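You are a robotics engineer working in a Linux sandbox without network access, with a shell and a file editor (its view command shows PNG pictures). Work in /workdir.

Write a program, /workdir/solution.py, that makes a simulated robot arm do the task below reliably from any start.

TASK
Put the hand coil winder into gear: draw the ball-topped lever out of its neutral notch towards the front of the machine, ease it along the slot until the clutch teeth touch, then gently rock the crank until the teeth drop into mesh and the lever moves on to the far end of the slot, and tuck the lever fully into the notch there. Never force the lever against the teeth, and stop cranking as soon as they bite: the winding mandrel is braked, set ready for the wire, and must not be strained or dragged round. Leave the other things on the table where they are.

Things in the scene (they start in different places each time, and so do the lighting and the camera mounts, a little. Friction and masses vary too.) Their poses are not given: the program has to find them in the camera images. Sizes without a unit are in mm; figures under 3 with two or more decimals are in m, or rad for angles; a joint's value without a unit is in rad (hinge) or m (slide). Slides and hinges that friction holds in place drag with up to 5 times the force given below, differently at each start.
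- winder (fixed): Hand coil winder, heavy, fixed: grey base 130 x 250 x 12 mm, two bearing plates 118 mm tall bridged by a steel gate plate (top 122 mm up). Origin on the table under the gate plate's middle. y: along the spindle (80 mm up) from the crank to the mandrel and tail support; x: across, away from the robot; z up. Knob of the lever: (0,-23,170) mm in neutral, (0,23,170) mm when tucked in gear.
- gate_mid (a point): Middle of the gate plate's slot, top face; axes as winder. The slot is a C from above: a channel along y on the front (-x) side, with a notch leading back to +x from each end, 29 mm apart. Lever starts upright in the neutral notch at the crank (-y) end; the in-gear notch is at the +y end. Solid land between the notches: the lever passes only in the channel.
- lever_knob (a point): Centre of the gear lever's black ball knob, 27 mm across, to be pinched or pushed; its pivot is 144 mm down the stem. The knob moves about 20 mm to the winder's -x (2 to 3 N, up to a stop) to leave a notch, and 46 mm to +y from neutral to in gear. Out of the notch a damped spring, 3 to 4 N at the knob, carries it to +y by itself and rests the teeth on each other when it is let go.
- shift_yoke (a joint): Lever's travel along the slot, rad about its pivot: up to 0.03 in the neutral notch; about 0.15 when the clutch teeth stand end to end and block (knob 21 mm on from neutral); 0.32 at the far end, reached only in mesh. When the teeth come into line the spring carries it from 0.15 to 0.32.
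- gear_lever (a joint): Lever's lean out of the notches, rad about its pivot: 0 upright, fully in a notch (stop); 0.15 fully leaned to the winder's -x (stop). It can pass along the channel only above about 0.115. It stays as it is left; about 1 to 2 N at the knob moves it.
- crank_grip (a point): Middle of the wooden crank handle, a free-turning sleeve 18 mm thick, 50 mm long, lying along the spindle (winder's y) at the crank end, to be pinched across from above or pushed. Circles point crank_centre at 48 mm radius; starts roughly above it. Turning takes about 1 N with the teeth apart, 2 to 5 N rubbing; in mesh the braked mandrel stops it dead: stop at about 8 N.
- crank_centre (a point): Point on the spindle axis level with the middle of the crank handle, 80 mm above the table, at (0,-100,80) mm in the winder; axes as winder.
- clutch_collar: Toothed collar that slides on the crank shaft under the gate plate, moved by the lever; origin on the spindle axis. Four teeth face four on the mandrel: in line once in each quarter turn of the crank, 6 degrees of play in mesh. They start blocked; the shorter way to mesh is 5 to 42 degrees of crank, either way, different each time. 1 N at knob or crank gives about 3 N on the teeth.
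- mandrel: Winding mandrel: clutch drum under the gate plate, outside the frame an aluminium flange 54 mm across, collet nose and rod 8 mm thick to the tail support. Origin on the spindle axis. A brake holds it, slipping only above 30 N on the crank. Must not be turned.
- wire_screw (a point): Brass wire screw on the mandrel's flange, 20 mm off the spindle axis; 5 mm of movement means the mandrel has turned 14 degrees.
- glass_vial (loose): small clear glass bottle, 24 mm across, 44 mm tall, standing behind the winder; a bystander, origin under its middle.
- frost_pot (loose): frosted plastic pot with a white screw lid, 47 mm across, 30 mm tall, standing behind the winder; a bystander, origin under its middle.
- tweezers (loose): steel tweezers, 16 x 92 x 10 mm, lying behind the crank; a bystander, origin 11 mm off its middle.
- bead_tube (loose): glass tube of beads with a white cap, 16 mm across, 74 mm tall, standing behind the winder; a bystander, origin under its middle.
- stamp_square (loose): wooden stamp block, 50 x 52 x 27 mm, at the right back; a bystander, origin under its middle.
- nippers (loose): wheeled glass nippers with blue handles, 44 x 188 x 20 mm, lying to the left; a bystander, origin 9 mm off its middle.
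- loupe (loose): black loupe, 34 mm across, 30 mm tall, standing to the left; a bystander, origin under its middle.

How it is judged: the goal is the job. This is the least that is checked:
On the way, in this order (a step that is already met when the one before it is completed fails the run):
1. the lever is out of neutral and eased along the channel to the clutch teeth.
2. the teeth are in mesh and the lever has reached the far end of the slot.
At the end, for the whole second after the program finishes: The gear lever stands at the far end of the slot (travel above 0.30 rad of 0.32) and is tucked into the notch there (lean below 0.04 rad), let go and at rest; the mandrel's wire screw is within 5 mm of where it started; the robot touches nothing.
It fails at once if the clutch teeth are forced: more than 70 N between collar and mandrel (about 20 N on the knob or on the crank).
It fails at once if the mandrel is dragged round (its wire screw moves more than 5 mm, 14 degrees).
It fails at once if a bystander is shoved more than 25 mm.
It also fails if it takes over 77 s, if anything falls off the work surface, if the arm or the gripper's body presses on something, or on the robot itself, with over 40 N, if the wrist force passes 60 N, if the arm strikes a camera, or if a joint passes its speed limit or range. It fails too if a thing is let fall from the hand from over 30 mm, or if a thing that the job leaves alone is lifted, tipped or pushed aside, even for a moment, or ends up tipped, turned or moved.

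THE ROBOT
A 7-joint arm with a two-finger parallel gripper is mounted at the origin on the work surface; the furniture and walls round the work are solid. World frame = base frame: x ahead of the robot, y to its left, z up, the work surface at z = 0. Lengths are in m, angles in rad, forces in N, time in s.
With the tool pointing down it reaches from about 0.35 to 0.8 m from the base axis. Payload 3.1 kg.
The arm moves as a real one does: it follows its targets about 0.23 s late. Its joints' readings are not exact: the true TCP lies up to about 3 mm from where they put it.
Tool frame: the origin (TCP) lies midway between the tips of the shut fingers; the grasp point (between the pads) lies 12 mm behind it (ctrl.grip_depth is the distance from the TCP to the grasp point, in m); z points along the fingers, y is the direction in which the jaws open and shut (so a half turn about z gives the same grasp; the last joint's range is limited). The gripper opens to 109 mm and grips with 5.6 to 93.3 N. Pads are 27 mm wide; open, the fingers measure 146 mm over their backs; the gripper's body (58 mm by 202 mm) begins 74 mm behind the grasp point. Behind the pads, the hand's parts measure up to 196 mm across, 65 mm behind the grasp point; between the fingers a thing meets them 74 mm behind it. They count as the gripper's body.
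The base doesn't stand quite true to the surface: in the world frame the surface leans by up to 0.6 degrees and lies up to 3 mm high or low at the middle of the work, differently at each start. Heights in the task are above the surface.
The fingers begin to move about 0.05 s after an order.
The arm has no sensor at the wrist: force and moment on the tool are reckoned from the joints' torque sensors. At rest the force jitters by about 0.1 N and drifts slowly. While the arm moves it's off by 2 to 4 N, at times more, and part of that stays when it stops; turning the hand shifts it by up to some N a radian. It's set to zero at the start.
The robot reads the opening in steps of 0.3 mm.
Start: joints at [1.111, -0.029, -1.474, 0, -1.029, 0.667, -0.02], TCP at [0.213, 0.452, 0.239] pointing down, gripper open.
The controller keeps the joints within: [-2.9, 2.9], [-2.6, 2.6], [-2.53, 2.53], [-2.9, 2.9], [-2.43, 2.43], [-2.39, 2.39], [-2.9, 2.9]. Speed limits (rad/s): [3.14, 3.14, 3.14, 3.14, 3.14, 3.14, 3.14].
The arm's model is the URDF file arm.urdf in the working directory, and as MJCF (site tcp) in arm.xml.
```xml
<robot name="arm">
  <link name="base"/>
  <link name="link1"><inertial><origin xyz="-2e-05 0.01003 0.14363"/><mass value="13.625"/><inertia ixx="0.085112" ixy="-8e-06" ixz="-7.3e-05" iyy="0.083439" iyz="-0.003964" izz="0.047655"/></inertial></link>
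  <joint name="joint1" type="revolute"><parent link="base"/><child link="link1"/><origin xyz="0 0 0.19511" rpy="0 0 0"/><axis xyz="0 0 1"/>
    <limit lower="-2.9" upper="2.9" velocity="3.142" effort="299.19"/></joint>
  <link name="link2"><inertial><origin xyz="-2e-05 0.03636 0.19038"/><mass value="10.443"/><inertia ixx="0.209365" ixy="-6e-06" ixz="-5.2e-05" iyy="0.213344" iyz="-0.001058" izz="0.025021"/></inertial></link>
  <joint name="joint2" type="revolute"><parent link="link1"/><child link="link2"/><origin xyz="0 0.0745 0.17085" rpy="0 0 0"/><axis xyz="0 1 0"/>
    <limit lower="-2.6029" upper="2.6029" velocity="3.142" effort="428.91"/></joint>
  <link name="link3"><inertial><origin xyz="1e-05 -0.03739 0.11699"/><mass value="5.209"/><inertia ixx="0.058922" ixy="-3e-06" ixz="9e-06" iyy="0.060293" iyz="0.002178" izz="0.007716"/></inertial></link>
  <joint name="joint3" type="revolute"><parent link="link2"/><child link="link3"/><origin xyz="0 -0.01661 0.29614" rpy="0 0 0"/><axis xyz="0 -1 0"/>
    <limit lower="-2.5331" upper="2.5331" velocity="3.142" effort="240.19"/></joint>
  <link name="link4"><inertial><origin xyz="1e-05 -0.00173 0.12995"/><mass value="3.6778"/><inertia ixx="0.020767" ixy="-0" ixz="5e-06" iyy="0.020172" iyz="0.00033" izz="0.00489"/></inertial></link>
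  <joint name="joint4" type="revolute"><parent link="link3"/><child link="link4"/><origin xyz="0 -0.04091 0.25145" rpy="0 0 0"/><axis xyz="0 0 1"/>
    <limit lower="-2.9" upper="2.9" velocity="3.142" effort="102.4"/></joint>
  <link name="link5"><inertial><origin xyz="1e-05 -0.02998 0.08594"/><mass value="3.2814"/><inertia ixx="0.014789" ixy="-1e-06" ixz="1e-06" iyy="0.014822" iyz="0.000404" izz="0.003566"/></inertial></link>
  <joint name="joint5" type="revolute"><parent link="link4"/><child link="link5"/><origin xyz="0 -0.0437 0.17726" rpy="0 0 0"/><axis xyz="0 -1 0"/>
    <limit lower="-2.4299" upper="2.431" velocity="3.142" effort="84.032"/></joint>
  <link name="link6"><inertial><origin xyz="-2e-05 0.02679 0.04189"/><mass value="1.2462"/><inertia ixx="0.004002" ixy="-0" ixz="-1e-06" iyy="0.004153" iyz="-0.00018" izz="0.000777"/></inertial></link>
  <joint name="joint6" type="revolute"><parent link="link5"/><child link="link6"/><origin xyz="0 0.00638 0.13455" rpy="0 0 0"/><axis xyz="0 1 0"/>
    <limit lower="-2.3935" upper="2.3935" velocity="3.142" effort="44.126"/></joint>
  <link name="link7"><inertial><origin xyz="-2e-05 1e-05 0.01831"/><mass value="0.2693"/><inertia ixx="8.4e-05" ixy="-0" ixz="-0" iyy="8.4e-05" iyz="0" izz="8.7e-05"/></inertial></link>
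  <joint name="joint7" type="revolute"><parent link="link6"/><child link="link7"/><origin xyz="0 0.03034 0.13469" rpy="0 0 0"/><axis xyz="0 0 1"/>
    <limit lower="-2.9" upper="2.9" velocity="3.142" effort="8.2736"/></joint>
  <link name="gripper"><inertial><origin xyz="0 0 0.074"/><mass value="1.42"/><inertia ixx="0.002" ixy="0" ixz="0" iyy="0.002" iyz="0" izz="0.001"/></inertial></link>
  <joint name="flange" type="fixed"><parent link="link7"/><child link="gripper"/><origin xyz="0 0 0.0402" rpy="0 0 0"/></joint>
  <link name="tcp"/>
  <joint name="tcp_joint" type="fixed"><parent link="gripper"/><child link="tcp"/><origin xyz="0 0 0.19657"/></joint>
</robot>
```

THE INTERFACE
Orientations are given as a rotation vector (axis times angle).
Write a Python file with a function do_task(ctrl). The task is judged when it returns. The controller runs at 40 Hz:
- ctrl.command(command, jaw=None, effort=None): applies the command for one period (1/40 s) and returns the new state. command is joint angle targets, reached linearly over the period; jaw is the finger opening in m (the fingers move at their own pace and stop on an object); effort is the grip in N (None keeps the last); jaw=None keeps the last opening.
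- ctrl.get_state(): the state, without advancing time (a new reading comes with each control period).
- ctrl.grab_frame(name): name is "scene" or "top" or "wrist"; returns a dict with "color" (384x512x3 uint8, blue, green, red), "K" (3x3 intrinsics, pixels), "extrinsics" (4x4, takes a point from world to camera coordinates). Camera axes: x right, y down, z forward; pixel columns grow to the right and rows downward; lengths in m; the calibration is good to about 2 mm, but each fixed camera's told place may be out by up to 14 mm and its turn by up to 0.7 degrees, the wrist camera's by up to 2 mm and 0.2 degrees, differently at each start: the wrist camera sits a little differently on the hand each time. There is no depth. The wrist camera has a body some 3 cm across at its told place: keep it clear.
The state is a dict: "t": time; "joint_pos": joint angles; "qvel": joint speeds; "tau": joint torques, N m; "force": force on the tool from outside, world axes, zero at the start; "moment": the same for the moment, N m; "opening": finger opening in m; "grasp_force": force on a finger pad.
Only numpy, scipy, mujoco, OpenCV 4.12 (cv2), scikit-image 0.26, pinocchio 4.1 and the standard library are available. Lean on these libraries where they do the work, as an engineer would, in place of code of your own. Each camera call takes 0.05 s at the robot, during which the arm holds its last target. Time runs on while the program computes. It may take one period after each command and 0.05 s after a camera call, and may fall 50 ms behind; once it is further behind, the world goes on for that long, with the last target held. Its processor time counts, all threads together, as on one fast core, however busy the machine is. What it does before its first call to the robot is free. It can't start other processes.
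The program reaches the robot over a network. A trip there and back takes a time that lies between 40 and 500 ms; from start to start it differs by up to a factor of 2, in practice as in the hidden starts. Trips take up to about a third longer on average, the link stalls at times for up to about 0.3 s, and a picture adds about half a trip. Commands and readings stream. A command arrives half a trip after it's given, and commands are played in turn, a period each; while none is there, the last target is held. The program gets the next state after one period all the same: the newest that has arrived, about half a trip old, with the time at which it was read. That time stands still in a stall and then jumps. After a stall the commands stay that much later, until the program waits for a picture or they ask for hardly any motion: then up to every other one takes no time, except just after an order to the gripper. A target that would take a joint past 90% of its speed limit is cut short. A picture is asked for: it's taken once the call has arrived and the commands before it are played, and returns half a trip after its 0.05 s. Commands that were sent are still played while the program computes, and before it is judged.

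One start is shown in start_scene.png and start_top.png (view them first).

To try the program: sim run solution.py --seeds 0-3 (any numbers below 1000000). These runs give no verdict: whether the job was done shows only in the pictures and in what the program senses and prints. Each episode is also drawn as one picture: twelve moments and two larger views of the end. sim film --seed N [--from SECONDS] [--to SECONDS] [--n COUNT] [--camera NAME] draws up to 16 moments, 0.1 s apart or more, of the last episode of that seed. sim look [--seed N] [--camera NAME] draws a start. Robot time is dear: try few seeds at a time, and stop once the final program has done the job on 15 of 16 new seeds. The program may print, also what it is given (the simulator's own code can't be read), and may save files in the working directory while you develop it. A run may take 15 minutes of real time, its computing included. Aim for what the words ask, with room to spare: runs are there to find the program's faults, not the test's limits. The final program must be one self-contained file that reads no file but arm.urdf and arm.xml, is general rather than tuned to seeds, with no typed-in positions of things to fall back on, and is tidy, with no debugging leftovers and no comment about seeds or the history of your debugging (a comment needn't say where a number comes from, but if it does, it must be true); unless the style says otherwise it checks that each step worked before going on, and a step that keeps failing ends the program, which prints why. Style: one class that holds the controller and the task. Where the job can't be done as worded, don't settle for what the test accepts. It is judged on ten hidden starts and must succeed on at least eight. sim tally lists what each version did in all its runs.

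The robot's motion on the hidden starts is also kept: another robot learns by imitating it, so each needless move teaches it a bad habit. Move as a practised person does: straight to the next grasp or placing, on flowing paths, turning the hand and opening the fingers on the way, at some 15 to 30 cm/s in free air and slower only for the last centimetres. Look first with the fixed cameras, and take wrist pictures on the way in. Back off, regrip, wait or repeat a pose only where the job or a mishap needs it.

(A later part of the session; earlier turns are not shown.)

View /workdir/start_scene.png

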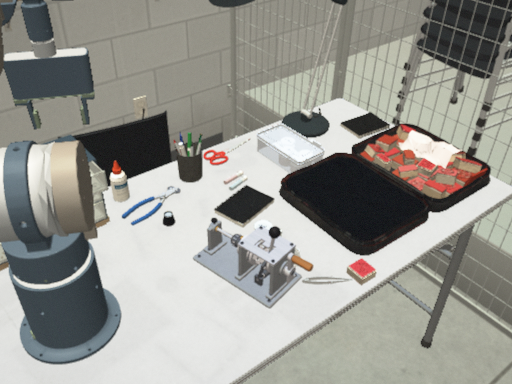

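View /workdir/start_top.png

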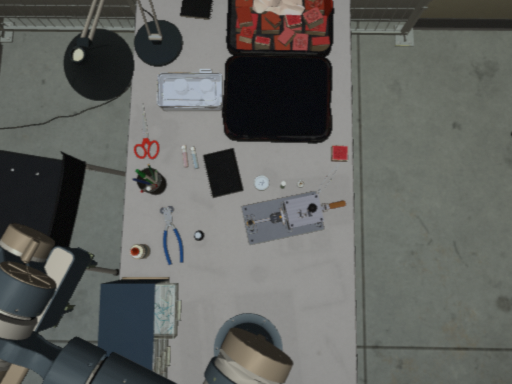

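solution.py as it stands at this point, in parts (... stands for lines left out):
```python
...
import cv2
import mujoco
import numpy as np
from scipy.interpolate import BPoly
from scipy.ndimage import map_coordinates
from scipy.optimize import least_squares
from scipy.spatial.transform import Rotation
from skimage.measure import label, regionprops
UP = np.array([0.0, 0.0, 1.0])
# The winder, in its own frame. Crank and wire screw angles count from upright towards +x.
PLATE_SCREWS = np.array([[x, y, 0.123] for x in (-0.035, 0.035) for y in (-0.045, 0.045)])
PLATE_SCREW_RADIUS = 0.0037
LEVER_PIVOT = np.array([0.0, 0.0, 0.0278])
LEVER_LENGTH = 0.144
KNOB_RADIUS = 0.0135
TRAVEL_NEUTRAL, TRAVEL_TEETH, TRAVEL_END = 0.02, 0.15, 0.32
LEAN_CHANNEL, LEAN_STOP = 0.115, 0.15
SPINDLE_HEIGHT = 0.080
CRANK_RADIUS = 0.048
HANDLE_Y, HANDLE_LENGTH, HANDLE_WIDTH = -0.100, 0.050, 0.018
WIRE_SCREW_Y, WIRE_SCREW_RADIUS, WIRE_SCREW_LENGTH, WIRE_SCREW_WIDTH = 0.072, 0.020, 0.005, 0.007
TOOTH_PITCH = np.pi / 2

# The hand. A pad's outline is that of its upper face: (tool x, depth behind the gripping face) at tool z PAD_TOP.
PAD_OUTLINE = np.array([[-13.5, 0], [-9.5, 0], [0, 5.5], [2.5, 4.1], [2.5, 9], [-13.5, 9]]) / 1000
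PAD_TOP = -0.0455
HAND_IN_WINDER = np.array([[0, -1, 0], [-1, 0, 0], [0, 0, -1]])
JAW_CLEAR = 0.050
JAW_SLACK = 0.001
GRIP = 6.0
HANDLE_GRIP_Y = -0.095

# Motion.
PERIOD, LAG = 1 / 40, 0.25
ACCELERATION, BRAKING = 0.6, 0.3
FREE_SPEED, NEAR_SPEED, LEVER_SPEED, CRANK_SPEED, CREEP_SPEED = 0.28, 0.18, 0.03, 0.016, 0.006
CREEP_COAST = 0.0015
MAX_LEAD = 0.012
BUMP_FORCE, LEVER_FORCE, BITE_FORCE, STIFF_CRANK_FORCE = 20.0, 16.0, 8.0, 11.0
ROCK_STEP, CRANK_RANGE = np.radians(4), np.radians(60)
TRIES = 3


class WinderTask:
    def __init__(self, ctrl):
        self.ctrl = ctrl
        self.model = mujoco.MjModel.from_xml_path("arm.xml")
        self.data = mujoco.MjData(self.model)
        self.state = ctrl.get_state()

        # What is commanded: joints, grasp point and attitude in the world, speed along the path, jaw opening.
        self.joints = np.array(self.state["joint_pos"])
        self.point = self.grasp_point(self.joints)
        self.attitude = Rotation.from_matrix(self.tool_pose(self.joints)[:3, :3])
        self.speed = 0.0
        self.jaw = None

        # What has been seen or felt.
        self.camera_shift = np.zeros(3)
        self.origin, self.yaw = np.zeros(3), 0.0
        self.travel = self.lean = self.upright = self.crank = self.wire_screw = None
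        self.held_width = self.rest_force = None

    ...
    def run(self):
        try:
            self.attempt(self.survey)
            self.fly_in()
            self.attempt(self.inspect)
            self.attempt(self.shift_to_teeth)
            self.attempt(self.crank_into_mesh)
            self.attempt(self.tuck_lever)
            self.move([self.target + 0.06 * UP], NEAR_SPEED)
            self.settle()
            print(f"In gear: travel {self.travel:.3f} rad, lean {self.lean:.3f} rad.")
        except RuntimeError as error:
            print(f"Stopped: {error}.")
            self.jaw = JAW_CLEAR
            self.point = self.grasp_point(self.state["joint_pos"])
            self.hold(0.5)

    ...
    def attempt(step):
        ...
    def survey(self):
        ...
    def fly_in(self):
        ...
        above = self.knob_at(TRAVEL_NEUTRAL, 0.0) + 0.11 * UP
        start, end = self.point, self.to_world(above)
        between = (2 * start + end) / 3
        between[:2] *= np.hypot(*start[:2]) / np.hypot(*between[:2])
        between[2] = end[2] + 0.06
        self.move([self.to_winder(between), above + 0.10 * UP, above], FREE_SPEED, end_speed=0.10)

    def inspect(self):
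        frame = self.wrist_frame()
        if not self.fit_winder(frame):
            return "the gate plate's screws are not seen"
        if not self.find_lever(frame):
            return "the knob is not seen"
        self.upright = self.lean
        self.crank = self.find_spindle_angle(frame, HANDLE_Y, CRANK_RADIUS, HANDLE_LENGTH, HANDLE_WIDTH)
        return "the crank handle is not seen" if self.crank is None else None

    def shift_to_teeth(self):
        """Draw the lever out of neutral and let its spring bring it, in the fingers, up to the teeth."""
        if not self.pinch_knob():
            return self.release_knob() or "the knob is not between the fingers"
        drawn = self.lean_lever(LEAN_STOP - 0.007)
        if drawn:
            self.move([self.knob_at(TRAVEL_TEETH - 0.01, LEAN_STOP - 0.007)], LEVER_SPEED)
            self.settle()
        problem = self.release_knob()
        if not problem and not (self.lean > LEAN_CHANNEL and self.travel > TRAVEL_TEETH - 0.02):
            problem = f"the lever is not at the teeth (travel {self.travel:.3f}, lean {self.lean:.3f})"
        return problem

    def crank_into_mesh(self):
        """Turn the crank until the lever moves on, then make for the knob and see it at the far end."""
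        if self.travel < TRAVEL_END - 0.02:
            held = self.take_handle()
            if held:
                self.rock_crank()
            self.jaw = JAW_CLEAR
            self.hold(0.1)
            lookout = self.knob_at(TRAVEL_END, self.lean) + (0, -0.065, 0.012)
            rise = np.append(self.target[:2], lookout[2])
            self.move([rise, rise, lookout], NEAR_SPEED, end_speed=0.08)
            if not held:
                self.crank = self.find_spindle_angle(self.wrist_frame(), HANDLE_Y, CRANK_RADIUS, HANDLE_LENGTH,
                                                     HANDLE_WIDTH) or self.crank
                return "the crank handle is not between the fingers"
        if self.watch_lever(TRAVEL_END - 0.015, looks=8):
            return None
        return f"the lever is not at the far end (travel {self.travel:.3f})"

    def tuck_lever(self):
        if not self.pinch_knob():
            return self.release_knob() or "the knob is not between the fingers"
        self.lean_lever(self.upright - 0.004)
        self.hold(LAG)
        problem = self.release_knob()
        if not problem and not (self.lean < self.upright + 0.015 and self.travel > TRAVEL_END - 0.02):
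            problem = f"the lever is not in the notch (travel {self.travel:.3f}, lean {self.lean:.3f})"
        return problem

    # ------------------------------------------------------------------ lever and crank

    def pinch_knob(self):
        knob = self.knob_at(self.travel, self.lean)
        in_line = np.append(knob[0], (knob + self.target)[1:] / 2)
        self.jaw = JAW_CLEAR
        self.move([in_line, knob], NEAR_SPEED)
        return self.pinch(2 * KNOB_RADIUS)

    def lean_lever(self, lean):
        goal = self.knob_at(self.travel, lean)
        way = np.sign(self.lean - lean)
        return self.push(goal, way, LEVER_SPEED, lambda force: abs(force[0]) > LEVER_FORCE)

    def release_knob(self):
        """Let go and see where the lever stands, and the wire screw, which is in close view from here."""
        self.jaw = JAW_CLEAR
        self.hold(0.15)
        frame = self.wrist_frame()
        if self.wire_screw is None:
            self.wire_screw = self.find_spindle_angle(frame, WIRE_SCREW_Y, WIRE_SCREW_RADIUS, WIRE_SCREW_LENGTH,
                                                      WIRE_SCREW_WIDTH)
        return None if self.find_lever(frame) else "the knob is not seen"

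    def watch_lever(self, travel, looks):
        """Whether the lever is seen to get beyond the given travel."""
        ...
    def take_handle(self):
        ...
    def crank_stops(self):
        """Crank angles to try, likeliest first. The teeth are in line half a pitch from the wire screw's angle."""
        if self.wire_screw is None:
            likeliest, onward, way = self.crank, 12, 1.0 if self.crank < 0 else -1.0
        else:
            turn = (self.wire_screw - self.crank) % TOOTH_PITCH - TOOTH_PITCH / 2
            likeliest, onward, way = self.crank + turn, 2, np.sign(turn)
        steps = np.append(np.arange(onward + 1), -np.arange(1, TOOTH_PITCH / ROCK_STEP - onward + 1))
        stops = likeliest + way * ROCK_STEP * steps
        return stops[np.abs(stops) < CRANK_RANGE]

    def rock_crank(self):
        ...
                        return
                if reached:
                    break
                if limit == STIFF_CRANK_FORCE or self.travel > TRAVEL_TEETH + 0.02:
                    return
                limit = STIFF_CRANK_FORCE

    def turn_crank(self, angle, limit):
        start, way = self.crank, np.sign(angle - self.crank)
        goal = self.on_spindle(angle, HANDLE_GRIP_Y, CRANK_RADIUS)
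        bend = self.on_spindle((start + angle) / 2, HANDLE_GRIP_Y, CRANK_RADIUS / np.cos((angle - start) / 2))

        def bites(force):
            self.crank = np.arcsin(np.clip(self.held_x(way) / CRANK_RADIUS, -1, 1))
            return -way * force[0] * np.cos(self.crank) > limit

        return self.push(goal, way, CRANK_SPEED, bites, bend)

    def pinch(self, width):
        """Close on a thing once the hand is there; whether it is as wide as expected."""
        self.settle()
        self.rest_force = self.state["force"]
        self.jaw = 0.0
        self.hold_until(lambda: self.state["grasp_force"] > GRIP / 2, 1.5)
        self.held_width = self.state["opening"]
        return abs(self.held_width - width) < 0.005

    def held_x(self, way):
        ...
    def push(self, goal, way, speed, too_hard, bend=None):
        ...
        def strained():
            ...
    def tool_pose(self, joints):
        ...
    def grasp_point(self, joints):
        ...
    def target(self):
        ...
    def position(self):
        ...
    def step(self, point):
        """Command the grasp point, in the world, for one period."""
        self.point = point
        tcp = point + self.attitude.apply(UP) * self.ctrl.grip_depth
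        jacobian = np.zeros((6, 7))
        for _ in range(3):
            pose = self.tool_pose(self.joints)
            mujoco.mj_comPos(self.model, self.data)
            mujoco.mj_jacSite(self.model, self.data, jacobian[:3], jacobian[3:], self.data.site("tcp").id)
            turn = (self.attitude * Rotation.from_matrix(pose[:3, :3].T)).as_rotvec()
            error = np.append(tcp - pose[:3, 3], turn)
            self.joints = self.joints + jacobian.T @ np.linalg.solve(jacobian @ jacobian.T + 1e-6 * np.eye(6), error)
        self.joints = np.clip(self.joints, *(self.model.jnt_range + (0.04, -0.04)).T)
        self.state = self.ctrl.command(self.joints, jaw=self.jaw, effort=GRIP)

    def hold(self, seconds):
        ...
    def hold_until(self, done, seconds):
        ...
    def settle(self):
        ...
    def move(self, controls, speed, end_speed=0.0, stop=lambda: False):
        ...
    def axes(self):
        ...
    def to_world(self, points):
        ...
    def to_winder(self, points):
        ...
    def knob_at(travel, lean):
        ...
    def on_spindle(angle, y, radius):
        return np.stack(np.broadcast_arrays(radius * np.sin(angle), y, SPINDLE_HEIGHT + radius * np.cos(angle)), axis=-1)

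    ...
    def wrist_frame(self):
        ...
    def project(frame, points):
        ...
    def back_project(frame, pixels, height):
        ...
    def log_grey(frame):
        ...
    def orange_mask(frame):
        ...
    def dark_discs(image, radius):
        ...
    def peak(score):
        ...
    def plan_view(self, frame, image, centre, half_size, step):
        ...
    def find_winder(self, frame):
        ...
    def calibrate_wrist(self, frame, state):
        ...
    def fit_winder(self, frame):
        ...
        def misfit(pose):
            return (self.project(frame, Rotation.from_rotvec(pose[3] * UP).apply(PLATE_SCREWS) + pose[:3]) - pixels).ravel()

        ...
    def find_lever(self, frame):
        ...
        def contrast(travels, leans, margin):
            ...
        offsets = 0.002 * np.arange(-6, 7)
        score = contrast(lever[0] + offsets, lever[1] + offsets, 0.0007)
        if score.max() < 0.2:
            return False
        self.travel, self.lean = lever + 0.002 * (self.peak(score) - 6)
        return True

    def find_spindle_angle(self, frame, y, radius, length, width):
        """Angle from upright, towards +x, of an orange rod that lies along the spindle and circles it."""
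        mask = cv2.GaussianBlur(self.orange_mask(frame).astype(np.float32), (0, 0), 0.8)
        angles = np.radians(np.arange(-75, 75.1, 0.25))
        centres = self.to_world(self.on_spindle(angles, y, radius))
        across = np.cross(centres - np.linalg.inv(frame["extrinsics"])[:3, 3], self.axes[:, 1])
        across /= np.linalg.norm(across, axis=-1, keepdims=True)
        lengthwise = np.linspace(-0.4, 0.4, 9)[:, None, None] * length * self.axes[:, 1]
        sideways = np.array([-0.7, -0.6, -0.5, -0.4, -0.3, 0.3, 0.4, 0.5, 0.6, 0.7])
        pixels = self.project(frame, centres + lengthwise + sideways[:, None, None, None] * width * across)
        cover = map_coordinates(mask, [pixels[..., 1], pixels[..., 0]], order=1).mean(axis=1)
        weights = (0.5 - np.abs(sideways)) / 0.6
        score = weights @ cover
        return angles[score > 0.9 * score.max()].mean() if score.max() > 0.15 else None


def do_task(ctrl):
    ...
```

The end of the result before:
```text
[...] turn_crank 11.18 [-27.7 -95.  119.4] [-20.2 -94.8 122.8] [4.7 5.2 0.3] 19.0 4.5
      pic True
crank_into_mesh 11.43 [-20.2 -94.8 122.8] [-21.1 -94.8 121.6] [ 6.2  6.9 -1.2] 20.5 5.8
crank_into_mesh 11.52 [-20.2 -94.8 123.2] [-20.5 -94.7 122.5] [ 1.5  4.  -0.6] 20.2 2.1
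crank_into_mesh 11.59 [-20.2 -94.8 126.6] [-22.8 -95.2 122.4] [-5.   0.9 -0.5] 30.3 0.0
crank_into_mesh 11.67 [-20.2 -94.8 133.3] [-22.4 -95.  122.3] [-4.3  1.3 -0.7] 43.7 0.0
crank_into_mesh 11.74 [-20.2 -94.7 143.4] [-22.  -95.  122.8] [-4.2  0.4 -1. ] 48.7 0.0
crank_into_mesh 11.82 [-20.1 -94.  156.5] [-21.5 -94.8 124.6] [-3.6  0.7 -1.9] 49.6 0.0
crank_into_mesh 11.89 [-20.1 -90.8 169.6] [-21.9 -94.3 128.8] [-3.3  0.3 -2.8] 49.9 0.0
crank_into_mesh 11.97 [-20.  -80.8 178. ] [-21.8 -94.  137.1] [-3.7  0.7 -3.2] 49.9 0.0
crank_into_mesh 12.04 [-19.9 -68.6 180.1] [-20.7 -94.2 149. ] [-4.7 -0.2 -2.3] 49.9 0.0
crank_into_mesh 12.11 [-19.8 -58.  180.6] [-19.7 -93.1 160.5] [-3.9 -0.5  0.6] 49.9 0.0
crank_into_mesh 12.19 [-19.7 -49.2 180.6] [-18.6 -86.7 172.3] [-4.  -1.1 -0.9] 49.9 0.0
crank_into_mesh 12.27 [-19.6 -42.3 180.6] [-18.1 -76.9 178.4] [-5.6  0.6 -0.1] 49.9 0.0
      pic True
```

```bash
cd /workdir; python - <<'E'
s=open('solution.py').read()
def rep(a,b):
    global s
    assert s.count(a)==1,a
    s=s.replace(a,b)
rep("GRIP = 6.0\n","LIGHT_GRIP, FIRM_GRIP = 6.0, 9.0  # the jaws give way to a sideways load of twice the grip\n")
rep("        self.jaw = None\n","        self.jaw, self.grip = None, LIGHT_GRIP\n")
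rep("speed along the path, jaw opening.","speed along the path, opening and grip.")
rep("        self.jaw = 0.0\n","        self.jaw, self.grip = 0.0, LIGHT_GRIP\n")
rep('> GRIP / 2','> self.grip / 2')
rep("effort=GRIP","effort=self.grip")
rep('''    def lean_lever(self, lean):
        goal = self.knob_at(self.travel, lean)
        way = np.sign(self.lean - lean)
        return self.push(goal, way, LEVER_SPEED, lambda force: abs(force[0]) > LEVER_FORCE)
''','''    def lean_lever(self, lean):
        """Move the pinched knob across the winder, gripping harder only if the lever is too stiff for a light grip."""
        goal, way = self.knob_at(self.travel, lean), np.sign(self.lean - lean)
        for grip in (LIGHT_GRIP, FIRM_GRIP):
            self.grip = grip
            if self.push(goal, way, LEVER_SPEED, lambda force: abs(force[0]) > LEVER_FORCE):
                return True
        return False
''')
rep('''        drawn = self.lean_lever(LEAN_STOP - 0.007)
        if drawn:
            self.move([self.knob_at(TRAVEL_TEETH - 0.01, LEAN_STOP - 0.007)], LEVER_SPEED)
''','''        if self.lean_lever(LEAN_DRAWN):
            self.grip = LIGHT_GRIP
            self.move([self.knob_at(TRAVEL_TEETH - 0.01, LEAN_DRAWN)], LEVER_SPEED)
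''')
rep("LEAN_CHANNEL, LEAN_STOP = 0.115, 0.15","LEAN_CHANNEL, LEAN_DRAWN = 0.115, 0.143")
rep('''        if self.wire_screw is None:
            self.wire_screw = self.find_spindle_angle(frame, WIRE_SCREW_Y, WIRE_SCREW_RADIUS, WIRE_SCREW_LENGTH,
                                                      WIRE_SCREW_WIDTH)
''','''        screw = self.find_spindle_angle(frame, WIRE_SCREW_Y, WIRE_SCREW_RADIUS, WIRE_SCREW_LENGTH, WIRE_SCREW_WIDTH)
        if self.wire_screw is None:
            self.wire_screw = screw
        elif screw is not None:
            self.mandrel_turn = screw - self.wire_screw
''')
rep("self.crank = self.wire_screw = None\n","self.crank = None\n        self.wire_screw = self.mandrel_turn = None\n")
rep('''            print(f"In gear: travel {self.travel:.3f} rad, lean {self.lean:.3f} rad.")
''','''            mandrel = "not seen" if self.mandrel_turn is None else f"turned {np.degrees(self.mandrel_turn):.1f} degrees"
            print(f"In gear: travel {self.travel:.3f} rad, lean {self.lean:.3f} rad, mandrel {mandrel}.")
''')
rep('''        self.crank = self.find_spindle_angle(frame, HANDLE_Y, CRANK_RADIUS, HANDLE_LENGTH, HANDLE_WIDTH)
        return "the crank handle is not seen" if self.crank is None else None
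''','''        return None if self.find_handle(frame) else "the crank handle is not seen"
''')
rep('''                self.crank = self.find_spindle_angle(self.wrist_frame(), HANDLE_Y, CRANK_RADIUS, HANDLE_LENGTH,
                                                     HANDLE_WIDTH) or self.crank
''','''                self.find_handle(self.wrist_frame())
''')
rep('''    def find_spindle_angle(''','''    def find_handle(self, frame):
        angle = self.find_spindle_angle(frame, HANDLE_Y, CRANK_RADIUS, HANDLE_LENGTH, HANDLE_WIDTH)
        if angle is not None:
            self.crank = angle
        return angle is not None

    def find_spindle_angle(''')
rep("    def inspect(self):\n",'    def inspect(self):\n        """Fix the winder, the upright lever and the crank from one wrist picture."""\n')
rep("    def tuck_lever(self):\n",'    def tuck_lever(self):\n        """Push the lever into the far notch, aiming just past upright so that it seats on its stop."""\n')
rep("    def pinch_knob(self):\n",'    def pinch_knob(self):\n        """Get in line with the knob, bring the open fingers either side of it and close them."""\n')
rep("    def turn_crank(self, angle, limit):\n",'    def turn_crank(self, angle, limit):\n        """Carry the handle round to the angle; False if the force along its circle passes the limit first."""\n')
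rep("HANDLE_GRIP_Y = -0.095","HANDLE_GRIP_Y = -0.095  # near enough to the gate plate to keep the knob in view")
rep("CREEP_COAST = 0.0015\nMAX_LEAD = 0.012","CREEP_COAST = 0.0015  # how far the lagging arm goes on after its target stops creeping\nMAX_LEAD = 0.012  # how far the target may get ahead of a goal")
rep('''            return (self.project(frame, Rotation.from_rotvec(pose[3] * UP).apply(PLATE_SCREWS) + pose[:3]) - pixels).ravel()''','''            placed = Rotation.from_rotvec(pose[3] * UP).apply(PLATE_SCREWS) + pose[:3]
            return (self.project(frame, placed) - pixels).ravel()''')
rep('''        return np.stack(np.broadcast_arrays(radius * np.sin(angle), y, SPINDLE_HEIGHT + radius * np.cos(angle)), axis=-1)''','''        x, z = radius * np.sin(angle), SPINDLE_HEIGHT + radius * np.cos(angle)
        return np.stack(np.broadcast_arrays(x, y, z), axis=-1)''')
open('solution.py','w').write(s)
E
awk 'length>120' solution.py; sed -n '/the winder.s geometry/,$p' solution.py; sim run solution.py --seeds 200-203
```

```text
    # ------------------------------------------------------------------ the winder's geometry

    @property
    def axes(self):
        c, s = np.cos(self.yaw), np.sin(self.yaw)
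        return np.array([[c, -s, 0], [s, c, 0], [0, 0, 1]])

    def to_world(self, points):
        return np.asarray(points) @ self.axes.T + self.origin

    def to_winder(self, points):
        return (np.asarray(points) - self.origin) @ self.axes

    @staticmethod
    def knob_at(travel, lean):
        swing = travel - TRAVEL_END / 2
        stem = np.broadcast_arrays(-np.sin(lean), np.cos(lean) * np.sin(swing), np.cos(lean) * np.cos(swing))
        return LEVER_PIVOT + LEVER_LENGTH * np.stack(stem, axis=-1)

    @staticmethod
    def on_spindle(angle, y, radius):
        x, z = radius * np.sin(angle), SPINDLE_HEIGHT + radius * np.cos(angle)
        return np.stack(np.broadcast_arrays(x, y, z), axis=-1)

    # ------------------------------------------------------------------ seeing

    def wrist_frame(self):
        """A wrist picture, with the camera's place corrected."""
        frame = self.ctrl.grab_frame("wrist")
        self.state = self.ctrl.get_state()
        frame = dict(frame, extrinsics=frame["extrinsics"].copy())
        frame["extrinsics"][:3, 3] += self.camera_shift
        return frame

    @staticmethod
    def project(frame, points):
        camera = np.asarray(points) @ frame["extrinsics"][:3, :3].T + frame["extrinsics"][:3, 3]
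        pixels = camera @ frame["K"].T
        return pixels[..., :2] / pixels[..., 2:]

    @staticmethod
    def back_project(frame, pixels, height):
        """World points at the given height that are seen at the given pixels."""
        pose = np.linalg.inv(frame["extrinsics"])
        rays = np.insert(np.asarray(pixels, float), 2, 1, axis=-1) @ (pose[:3, :3] @ np.linalg.inv(frame["K"])).T
        return pose[:3, 3] + rays * (height - pose[2, 3]) / rays[..., 2:]

    @staticmethod
    def log_grey(frame):
        return np.log(cv2.cvtColor(frame["color"], cv2.COLOR_BGR2GRAY).astype(np.float32) + 10)

    @staticmethod
    def orange_mask(frame):
        """1 where the picture has the colour of the wooden handle or of brass, whatever the light's tint and glare."""
        sample = frame["color"][::8, ::8].reshape(-1, 3)
        brightness = sample.sum(axis=1)
        white = np.median(sample[brightness >= np.percentile(brightness, 60)], axis=0)
        blue, green, red = cv2.split(frame["color"] / white.astype(np.float32))
        chroma = red - blue
        return ((chroma > 0.25) & (green - blue > 0.27 * chroma) & (green - blue < 0.85 * chroma)).astype(np.uint8)

    @staticmethod
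    def dark_discs(image, radius):
        """How much darker than its surrounding ring a disc about each pixel is."""
        reach = int(1.5 * radius) + 2
        distance = np.hypot(*np.mgrid[-reach:reach + 1, -reach:reach + 1])
        disc = np.clip(radius + 0.5 - distance, 0, 1)
        ring = np.clip(1.5 * radius + 0.5 - distance, 0, 1) - disc
        return cv2.filter2D(image, -1, ring / ring.sum() - disc / disc.sum())

    @staticmethod
    def peak(score):
        """Column and row of the highest score, to a fraction of a cell."""
        inner = score[1:-1, 1:-1]
        v, u = np.add(np.unravel_index(inner.argmax(), inner.shape), 1)
        triples = score[v, u - 1:u + 2], score[v - 1:v + 2, u]
        return np.array([u, v]) + [np.clip((c - a) / (2 * max(2 * b - a - c, 1e-9)), -1, 1) for a, b, c in triples]

    def plan_view(self, frame, image, centre, half_size, step):
        """The image resampled on a level square about a point of the winder: columns along x, rows along y."""
        n = round(half_size / step)
        corners = np.array([[0, 0], [2, 0], [2, 2], [0, 2]], np.float32) * n
        pixels = self.project(frame, self.to_world(centre + np.insert((corners - n) * step, 2, 0, axis=1)))
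        warp = cv2.getPerspectiveTransform(corners, pixels.astype(np.float32))
        return cv2.warpPerspective(image, warp, (2 * n + 1, 2 * n + 1), borderMode=cv2.BORDER_REPLICATE,
                                   flags=cv2.INTER_LINEAR | cv2.WARP_INVERSE_MAP)

    def find_winder(self, frame):
        """Rough pose from above: a handle-shaped orange patch with the black knob in line with it."""
        grey = self.log_grey(frame)
        knob = self.knob_at(TRAVEL_NEUTRAL, 0.0)
        best = None
        mask = cv2.morphologyEx(self.orange_mask(frame), cv2.MORPH_OPEN, np.ones((2, 2), np.uint8))
        for patch in regionprops(label(mask)):
            if patch.area < 25:
                continue
            points = self.back_project(frame, patch.coords[:, ::-1], SPINDLE_HEIGHT + CRANK_RADIUS)
            spread, directions = np.linalg.eigh(np.cov(points[:, :2].T))
            width, length = np.sqrt(12 * np.abs(spread))
            if not (0.5 < width / HANDLE_WIDTH < 1.5 and 0.7 < length / HANDLE_LENGTH < 1.3):
                continue
            handle = points.mean(axis=0)
            for along in (directions[:, 1], -directions[:, 1]):
                self.yaw = np.arctan2(-along[0], along[1])
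                self.origin = np.append(handle[:2] - HANDLE_Y * along, 0)
                score = self.dark_discs(self.plan_view(frame, grey, knob, 0.050, 0.002), KNOB_RADIUS / 0.002)
                score = score[17:34, 13:38]
                if best is None or score.max() > best[0]:
                    seen = self.to_world(knob + np.append((self.peak(score) - (12, 8)) * 0.002, 0))
                    best = score.max(), self.yaw, seen - self.axes @ knob
        if best is None or best[0] < 0.3:
            return False
        _, self.yaw, self.origin = best
        return True

    def calibrate_wrist(self, frame, state):
        """Find how far the wrist camera sits from its told place by where it sees the finger pads."""
        in_tool = {"K": frame["K"], "extrinsics": frame["extrinsics"] @ self.tool_pose(state["joint_pos"])}
        half = state["opening"] / 2
        pads = np.array([[(x, side * (half + depth), PAD_TOP) for x, depth in PAD_OUTLINE] for side in (-1, 1)])
        pixels = self.project(in_tool, pads)
        corner = np.floor(pixels.min(axis=(0, 1))).astype(int) - 4
        size = np.ceil(pixels.max(axis=(0, 1))).astype(int) + (4, 0) - corner
        fine = np.zeros(size[::-1] * 4, np.float32)
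        cv2.fillPoly(fine, np.round((pixels - corner) * 4 + 1.5).astype(np.int32), 1.0)
        face = cv2.resize(fine, size, interpolation=cv2.INTER_AREA)
        near = cv2.dilate(np.ceil(face), np.ones((7, 7), np.uint8))
        reach = 14
        (u0, v0), (u1, v1) = corner - reach, corner + size + reach
        score = cv2.matchTemplate(self.log_grey(frame)[v0:v1, u0:u1], face, cv2.TM_CCOEFF_NORMED, mask=near)
        score = np.nan_to_num(score, posinf=0, neginf=0)
        if score.max() < 0.6:
            return False
        centre = pads.mean(axis=(0, 1))
        seen = self.back_project(in_tool, self.project(in_tool, centre) + self.peak(score) - reach, PAD_TOP)
        self.camera_shift = in_tool["extrinsics"][:3, :3] @ (seen - centre)
        return True

    def fit_winder(self, frame):
        """Exact pose from the four screws in the corners of the gate plate."""
        grey = self.log_grey(frame)
        step, half, reach = 0.001, 110, 45
        view = self.plan_view(frame, grey, PLATE_SCREWS.mean(axis=0), half * step, step)
        darkness = self.dark_discs(view, PLATE_SCREW_RADIUS / step)
        best = None
        for turn in np.radians(np.arange(-15, 16)):
            screws = Rotation.from_rotvec(turn * UP).apply(PLATE_SCREWS)
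            starts = np.round(screws[:, :2] / step).astype(int) + half - reach
            score = np.min([darkness[v:v + 2 * reach + 1, u:u + 2 * reach + 1] for u, v in starts], axis=0)
            if best is None or score.max() > best[0]:
                best = score.max(), screws + np.append((self.peak(score) - reach) * step, 0)
        step, pixels = 0.0004, []
        for screw in best[1]:
            score = self.dark_discs(self.plan_view(frame, grey, screw, 25 * step, step), PLATE_SCREW_RADIUS / step)
            offset = (self.peak(score[17:34, 17:34]) - 8) * step
            pixels.append(self.project(frame, self.to_world(screw + np.append(offset, 0))))

        def misfit(pose):
            placed = Rotation.from_rotvec(pose[3] * UP).apply(PLATE_SCREWS) + pose[:3]
            return (self.project(frame, placed) - pixels).ravel()

        fit = least_squares(misfit, np.append(self.origin, self.yaw), method="lm")
        if best[0] < 0.1 or np.abs(fit.fun).max() > 1.2 or abs(fit.x[2]) > 0.015:
            return False
        self.origin, self.yaw = fit.x[:3], fit.x[3]
        return True

    def find_lever(self, frame):
        """Take the travel and lean at which the knob's outline fits the picture best; False if it is not seen."""
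        grey = self.log_grey(frame)
        eye = np.linalg.inv(frame["extrinsics"])[:3, 3]
        around = np.linspace(0, 2 * np.pi, 40, endpoint=False)[:, None]

        def contrast(travels, leans, margin):
            centres = self.to_world(self.knob_at(*np.meshgrid(travels, leans)))[:, :, None]
            sight = centres - eye
            sight /= np.linalg.norm(sight, axis=-1, keepdims=True)
            across = np.cross(sight, self.axes[:, 1])
            across /= np.linalg.norm(across, axis=-1, keepdims=True)
            rim = across * np.cos(around) + np.cross(sight, across) * np.sin(around)
            pixels = self.project(frame, [centres + rim * (KNOB_RADIUS + side * margin) for side in (-1, 1)])
            inside, outside = map_coordinates(grey, [pixels[..., 1], pixels[..., 0]], order=1, cval=np.nan)
            steps = np.clip(outside - inside, -0.6, 0.6)
            return np.nansum(steps, axis=-1) / np.maximum(np.isfinite(steps).sum(axis=-1), 10)

        travels, leans = np.arange(-0.02, 0.35, 0.012), np.arange(-0.03, 0.185, 0.012)
        score = contrast(travels, leans, 0.0016)
        lever = np.array([travels[0], leans[0]]) + 0.012 * self.peak(score)
        offsets = 0.002 * np.arange(-6, 7)
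        score = contrast(lever[0] + offsets, lever[1] + offsets, 0.0007)
        if score.max() < 0.2:
            return False
        self.travel, self.lean = lever + 0.002 * (self.peak(score) - 6)
        return True

    def find_handle(self, frame):
        angle = self.find_spindle_angle(frame, HANDLE_Y, CRANK_RADIUS, HANDLE_LENGTH, HANDLE_WIDTH)
        if angle is not None:
            self.crank = angle
        return angle is not None

    def find_spindle_angle(self, frame, y, radius, length, width):
        """Angle from upright, towards +x, of an orange rod that lies along the spindle and circles it."""
        mask = cv2.GaussianBlur(self.orange_mask(frame).astype(np.float32), (0, 0), 0.8)
        angles = np.radians(np.arange(-75, 75.1, 0.25))
        centres = self.to_world(self.on_spindle(angles, y, radius))
        across = np.cross(centres - np.linalg.inv(frame["extrinsics"])[:3, 3], self.axes[:, 1])
        across /= np.linalg.norm(across, axis=-1, keepdims=True)
        lengthwise = np.linspace(-0.4, 0.4, 9)[:, None, None] * length * self.axes[:, 1]
        sideways = np.array([-0.7, -0.6, -0.5, -0.4, -0.3, 0.3, 0.4, 0.5, 0.6, 0.7])
        pixels = self.project(frame, centres + lengthwise + sideways[:, None, None, None] * width * across)
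        cover = map_coordinates(mask, [pixels[..., 1], pixels[..., 0]], order=1).mean(axis=1)
        weights = (0.5 - np.abs(sideways)) / 0.6
        score = weights @ cover
        return angles[score > 0.9 * score.max()].mean() if score.max() > 0.15 else None


def do_task(ctrl):
    WinderTask(ctrl).run()
seed 200: ran (16.88 s)
  peaks (forces smoothed over 0.04 s; joint_speed as a share of its limit): {'wrist_N': 9.61, 'joint_speed': 0.39}
  printed:
    In gear: travel 0.330 rad, lean -0.005 rad, mandrel turned 0.1 degrees.
seed 201: ran (17.68 s)
  peaks (forces smoothed over 0.04 s; joint_speed as a share of its limit): {'wrist_N': 9.81, 'joint_speed': 0.37}
  printed:
    In gear: travel 0.323 rad, lean 0.004 rad, mandrel turned -1.6 degrees.
seed 202: ran (17.57 s)
  peaks (forces smoothed over 0.04 s; joint_speed as a share of its limit): {'wrist_N': 9.96, 'joint_speed': 0.38}
  printed:
    In gear: travel 0.321 rad, lean -0.001 rad, mandrel turned 0.0 degrees.
seed 203: ran (16.95 s)
  peaks (forces smoothed over 0.04 s; joint_speed as a share of its limit): {'wrist_N': 10.25, 'joint_speed': 0.42}
  printed:
    In gear: travel 0.327 rad, lean -0.005 rad, mandrel turned -0.4 degrees.
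seed 200 drawn, picture: /workdir/pics/film_13_200.png
seed 201 drawn, picture: /workdir/pics/film_13_201.png
seed 202 drawn, picture: /workdir/pics/film_13_202.png
seed 203 drawn, picture: /workdir/pics/film_13_203.png
4 run
```

View /workdir/pics/film_13_201.png

```bash
cd /workdir; sim run solution.py --seeds 204-209 | grep -v drawn
```

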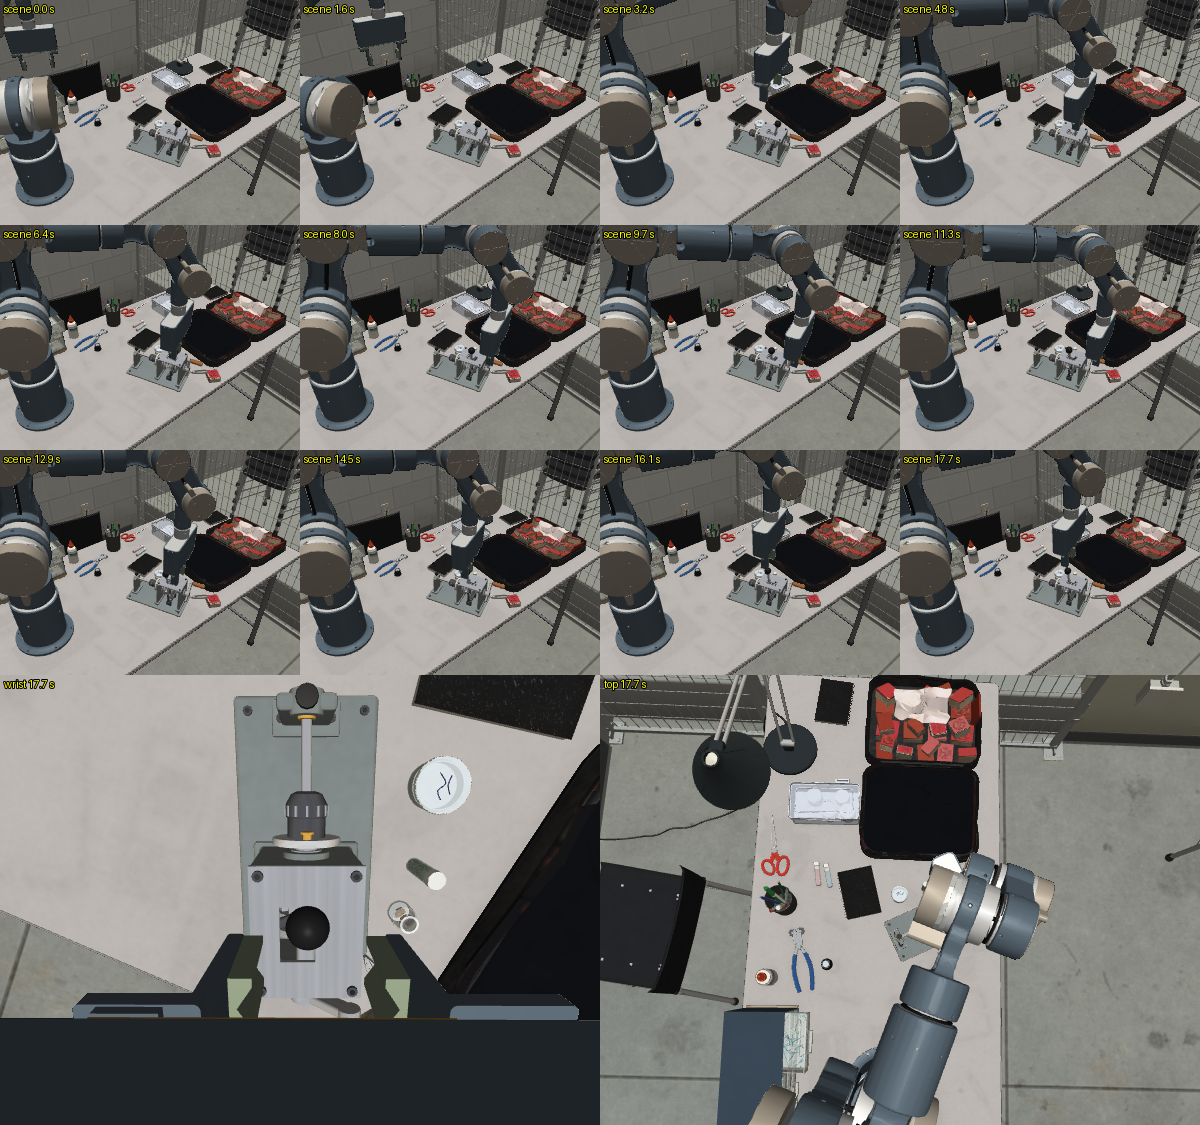

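```text
seed 204: ran (15.73 s)
  peaks (forces smoothed over 0.04 s; joint_speed as a share of its limit): {'wrist_N': 8.86, 'joint_speed': 0.38}
  printed:
    In gear: travel 0.323 rad, lean -0.002 rad, mandrel turned -0.4 degrees.
seed 205: ran (16.74 s)
  peaks (forces smoothed over 0.04 s; joint_speed as a share of its limit): {'wrist_N': 9.96, 'joint_speed': 0.37}
  printed:
    In gear: travel 0.328 rad, lean 0.001 rad, mandrel turned -0.9 degrees.
seed 206: ran (17.03 s)
  peaks (forces smoothed over 0.04 s; joint_speed as a share of its limit): {'wrist_N': 9.66, 'joint_speed': 0.34}
  printed:
    In gear: travel 0.329 rad, lean -0.000 rad, mandrel turned 0.7 degrees.
seed 207: ran (17.17 s)
  peaks (forces smoothed over 0.04 s; joint_speed as a share of its limit): {'wrist_N': 9.46, 'joint_speed': 0.38}
  printed:
    In gear: travel 0.321 rad, lean -0.005 rad, mandrel turned -0.2 degrees.
seed 208: ran (17.02 s)
  peaks (forces smoothed over 0.04 s; joint_speed as a share of its limit): {'wrist_N': 9.41, 'joint_speed': 0.37}
  printed:
    In gear: travel 0.319 rad, lean -0.001 rad, mandrel turned -0.1 degrees.
seed 209: ran (17.16 s)
  peaks (forces smoothed over 0.04 s; joint_speed as a share of its limit): {'wrist_N': 9.36, 'joint_speed': 0.32}
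  printed:
    In gear: travel 0.323 rad, lean -0.004 rad, mandrel turned -0.5 degrees.
6 run
```

```bash
cd /workdir; sim run solution.py --seeds 210-215 | grep -v drawn; sim tally; python - <<'E'
import cv2,glob,numpy as np
o=[]
for s in range(200,216):
    im=cv2.imread(glob.glob(f'pics/film_*_{s}.png')[-1])
    a=cv2.resize(im[90:190,100:240],(210,150));b=cv2.resize(im[540:640,1000:1140],(210,150))
    w=cv2.resize(im[740:1040,200:500],(300,300));cv2.putText(w,str(s),(5,20),0,.6,(0,255,255),2)
    o.append(np.hstack([np.vstack([a,b]),w]))
cv2.imwrite('/tmp/end.png',np.vstack([np.hstack(o[i*4:i*4+4]) for i in range(4)]))
E
```

View /tmp/end.png

```text
seed 210: ran (17.09 s)
  peaks (forces smoothed over 0.04 s; joint_speed as a share of its limit): {'wrist_N': 9.48, 'joint_speed': 0.37}
  printed:
    In gear: travel 0.325 rad, lean -0.006 rad, mandrel turned -0.4 degrees.
seed 211: ran (16.09 s)
  peaks (forces smoothed over 0.04 s; joint_speed as a share of its limit): {'wrist_N': 9.89, 'joint_speed': 0.38}
  printed:
    In gear: travel 0.325 rad, lean -0.002 rad, mandrel turned -0.8 degrees.
seed 212: ran (17.07 s)
  peaks (forces smoothed over 0.04 s; joint_speed as a share of its limit): {'wrist_N': 10.21, 'joint_speed': 0.39}
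  printed:
    In gear: travel 0.337 rad, lean -0.001 rad, mandrel turned 0.1 degrees.
seed 213: ran (15.87 s)
  peaks (forces smoothed over 0.04 s; joint_speed as a share of its limit): {'wrist_N': 9.47, 'joint_speed': 0.36}
  printed:
    In gear: travel 0.322 rad, lean -0.001 rad, mandrel turned -1.6 degrees.
seed 214: ran (16.67 s)
  peaks (forces smoothed over 0.04 s; joint_speed as a share of its limit): {'wrist_N': 9.87, 'joint_speed': 0.42}
  printed:
    In gear: travel 0.325 rad, lean 0.004 rad, mandrel turned -0.4 degrees.
seed 215: ran (16.63 s)
  peaks (forces smoothed over 0.04 s; joint_speed as a share of its limit): {'wrist_N': 9.78, 'joint_speed': 0.39}
  printed:
    In gear: travel 0.325 rad, lean -0.008 rad, mandrel turned -0.1 degrees.
6 run
version 1, dev/p0.py: 1 runs, on seeds 0; peak wrist force 0 N, highest fall 0 mm, largest shift of a thing to be left alone 0 mm
version 2, dev/p1.py: 2 runs, on seeds 0-1; peak wrist force 1 N, highest fall 0 mm, largest shift of a thing to be left alone 0 mm
version 3, dev/p2.py: 1 runs, on seeds 0; peak wrist force 11 N, highest fall 0 mm, largest shift of a thing to be left alone 0 mm
version 4, dev/p3.py: 3 runs, on seeds 0-2; peak wrist force 10 N, highest fall 0 mm, largest shift of a thing to be left alone 0 mm
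version 5, dev/p4.py: 2 runs, on seeds 0,2; peak wrist force 13 N, highest fall 0 mm, largest shift of a thing to be left alone 0 mm
version 6, solution.py as it stands: 16 runs, on seeds 200-215; peak wrist force 10 N, highest fall 0 mm, largest shift of a thing to be left alone 0 mm
```

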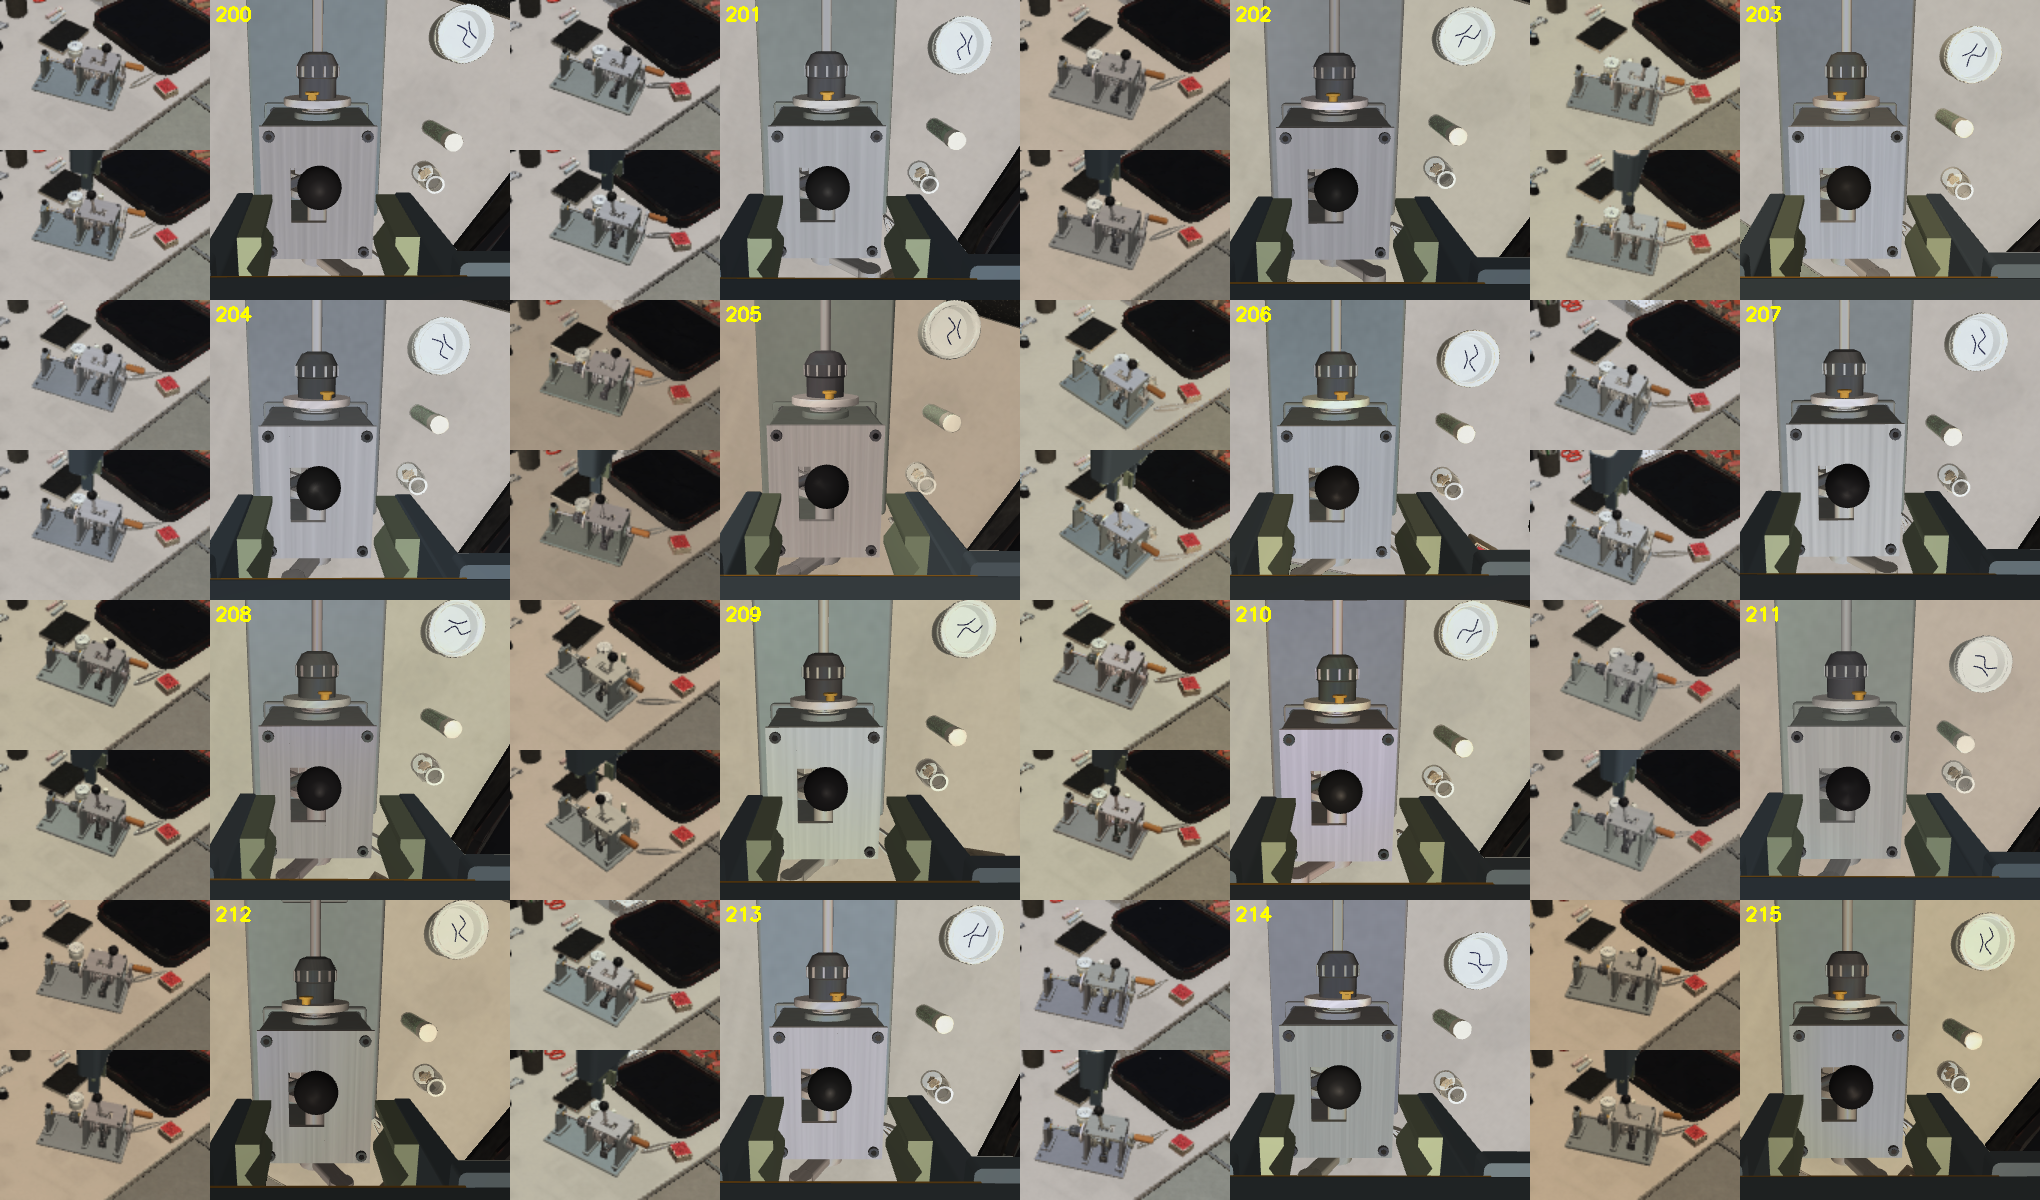

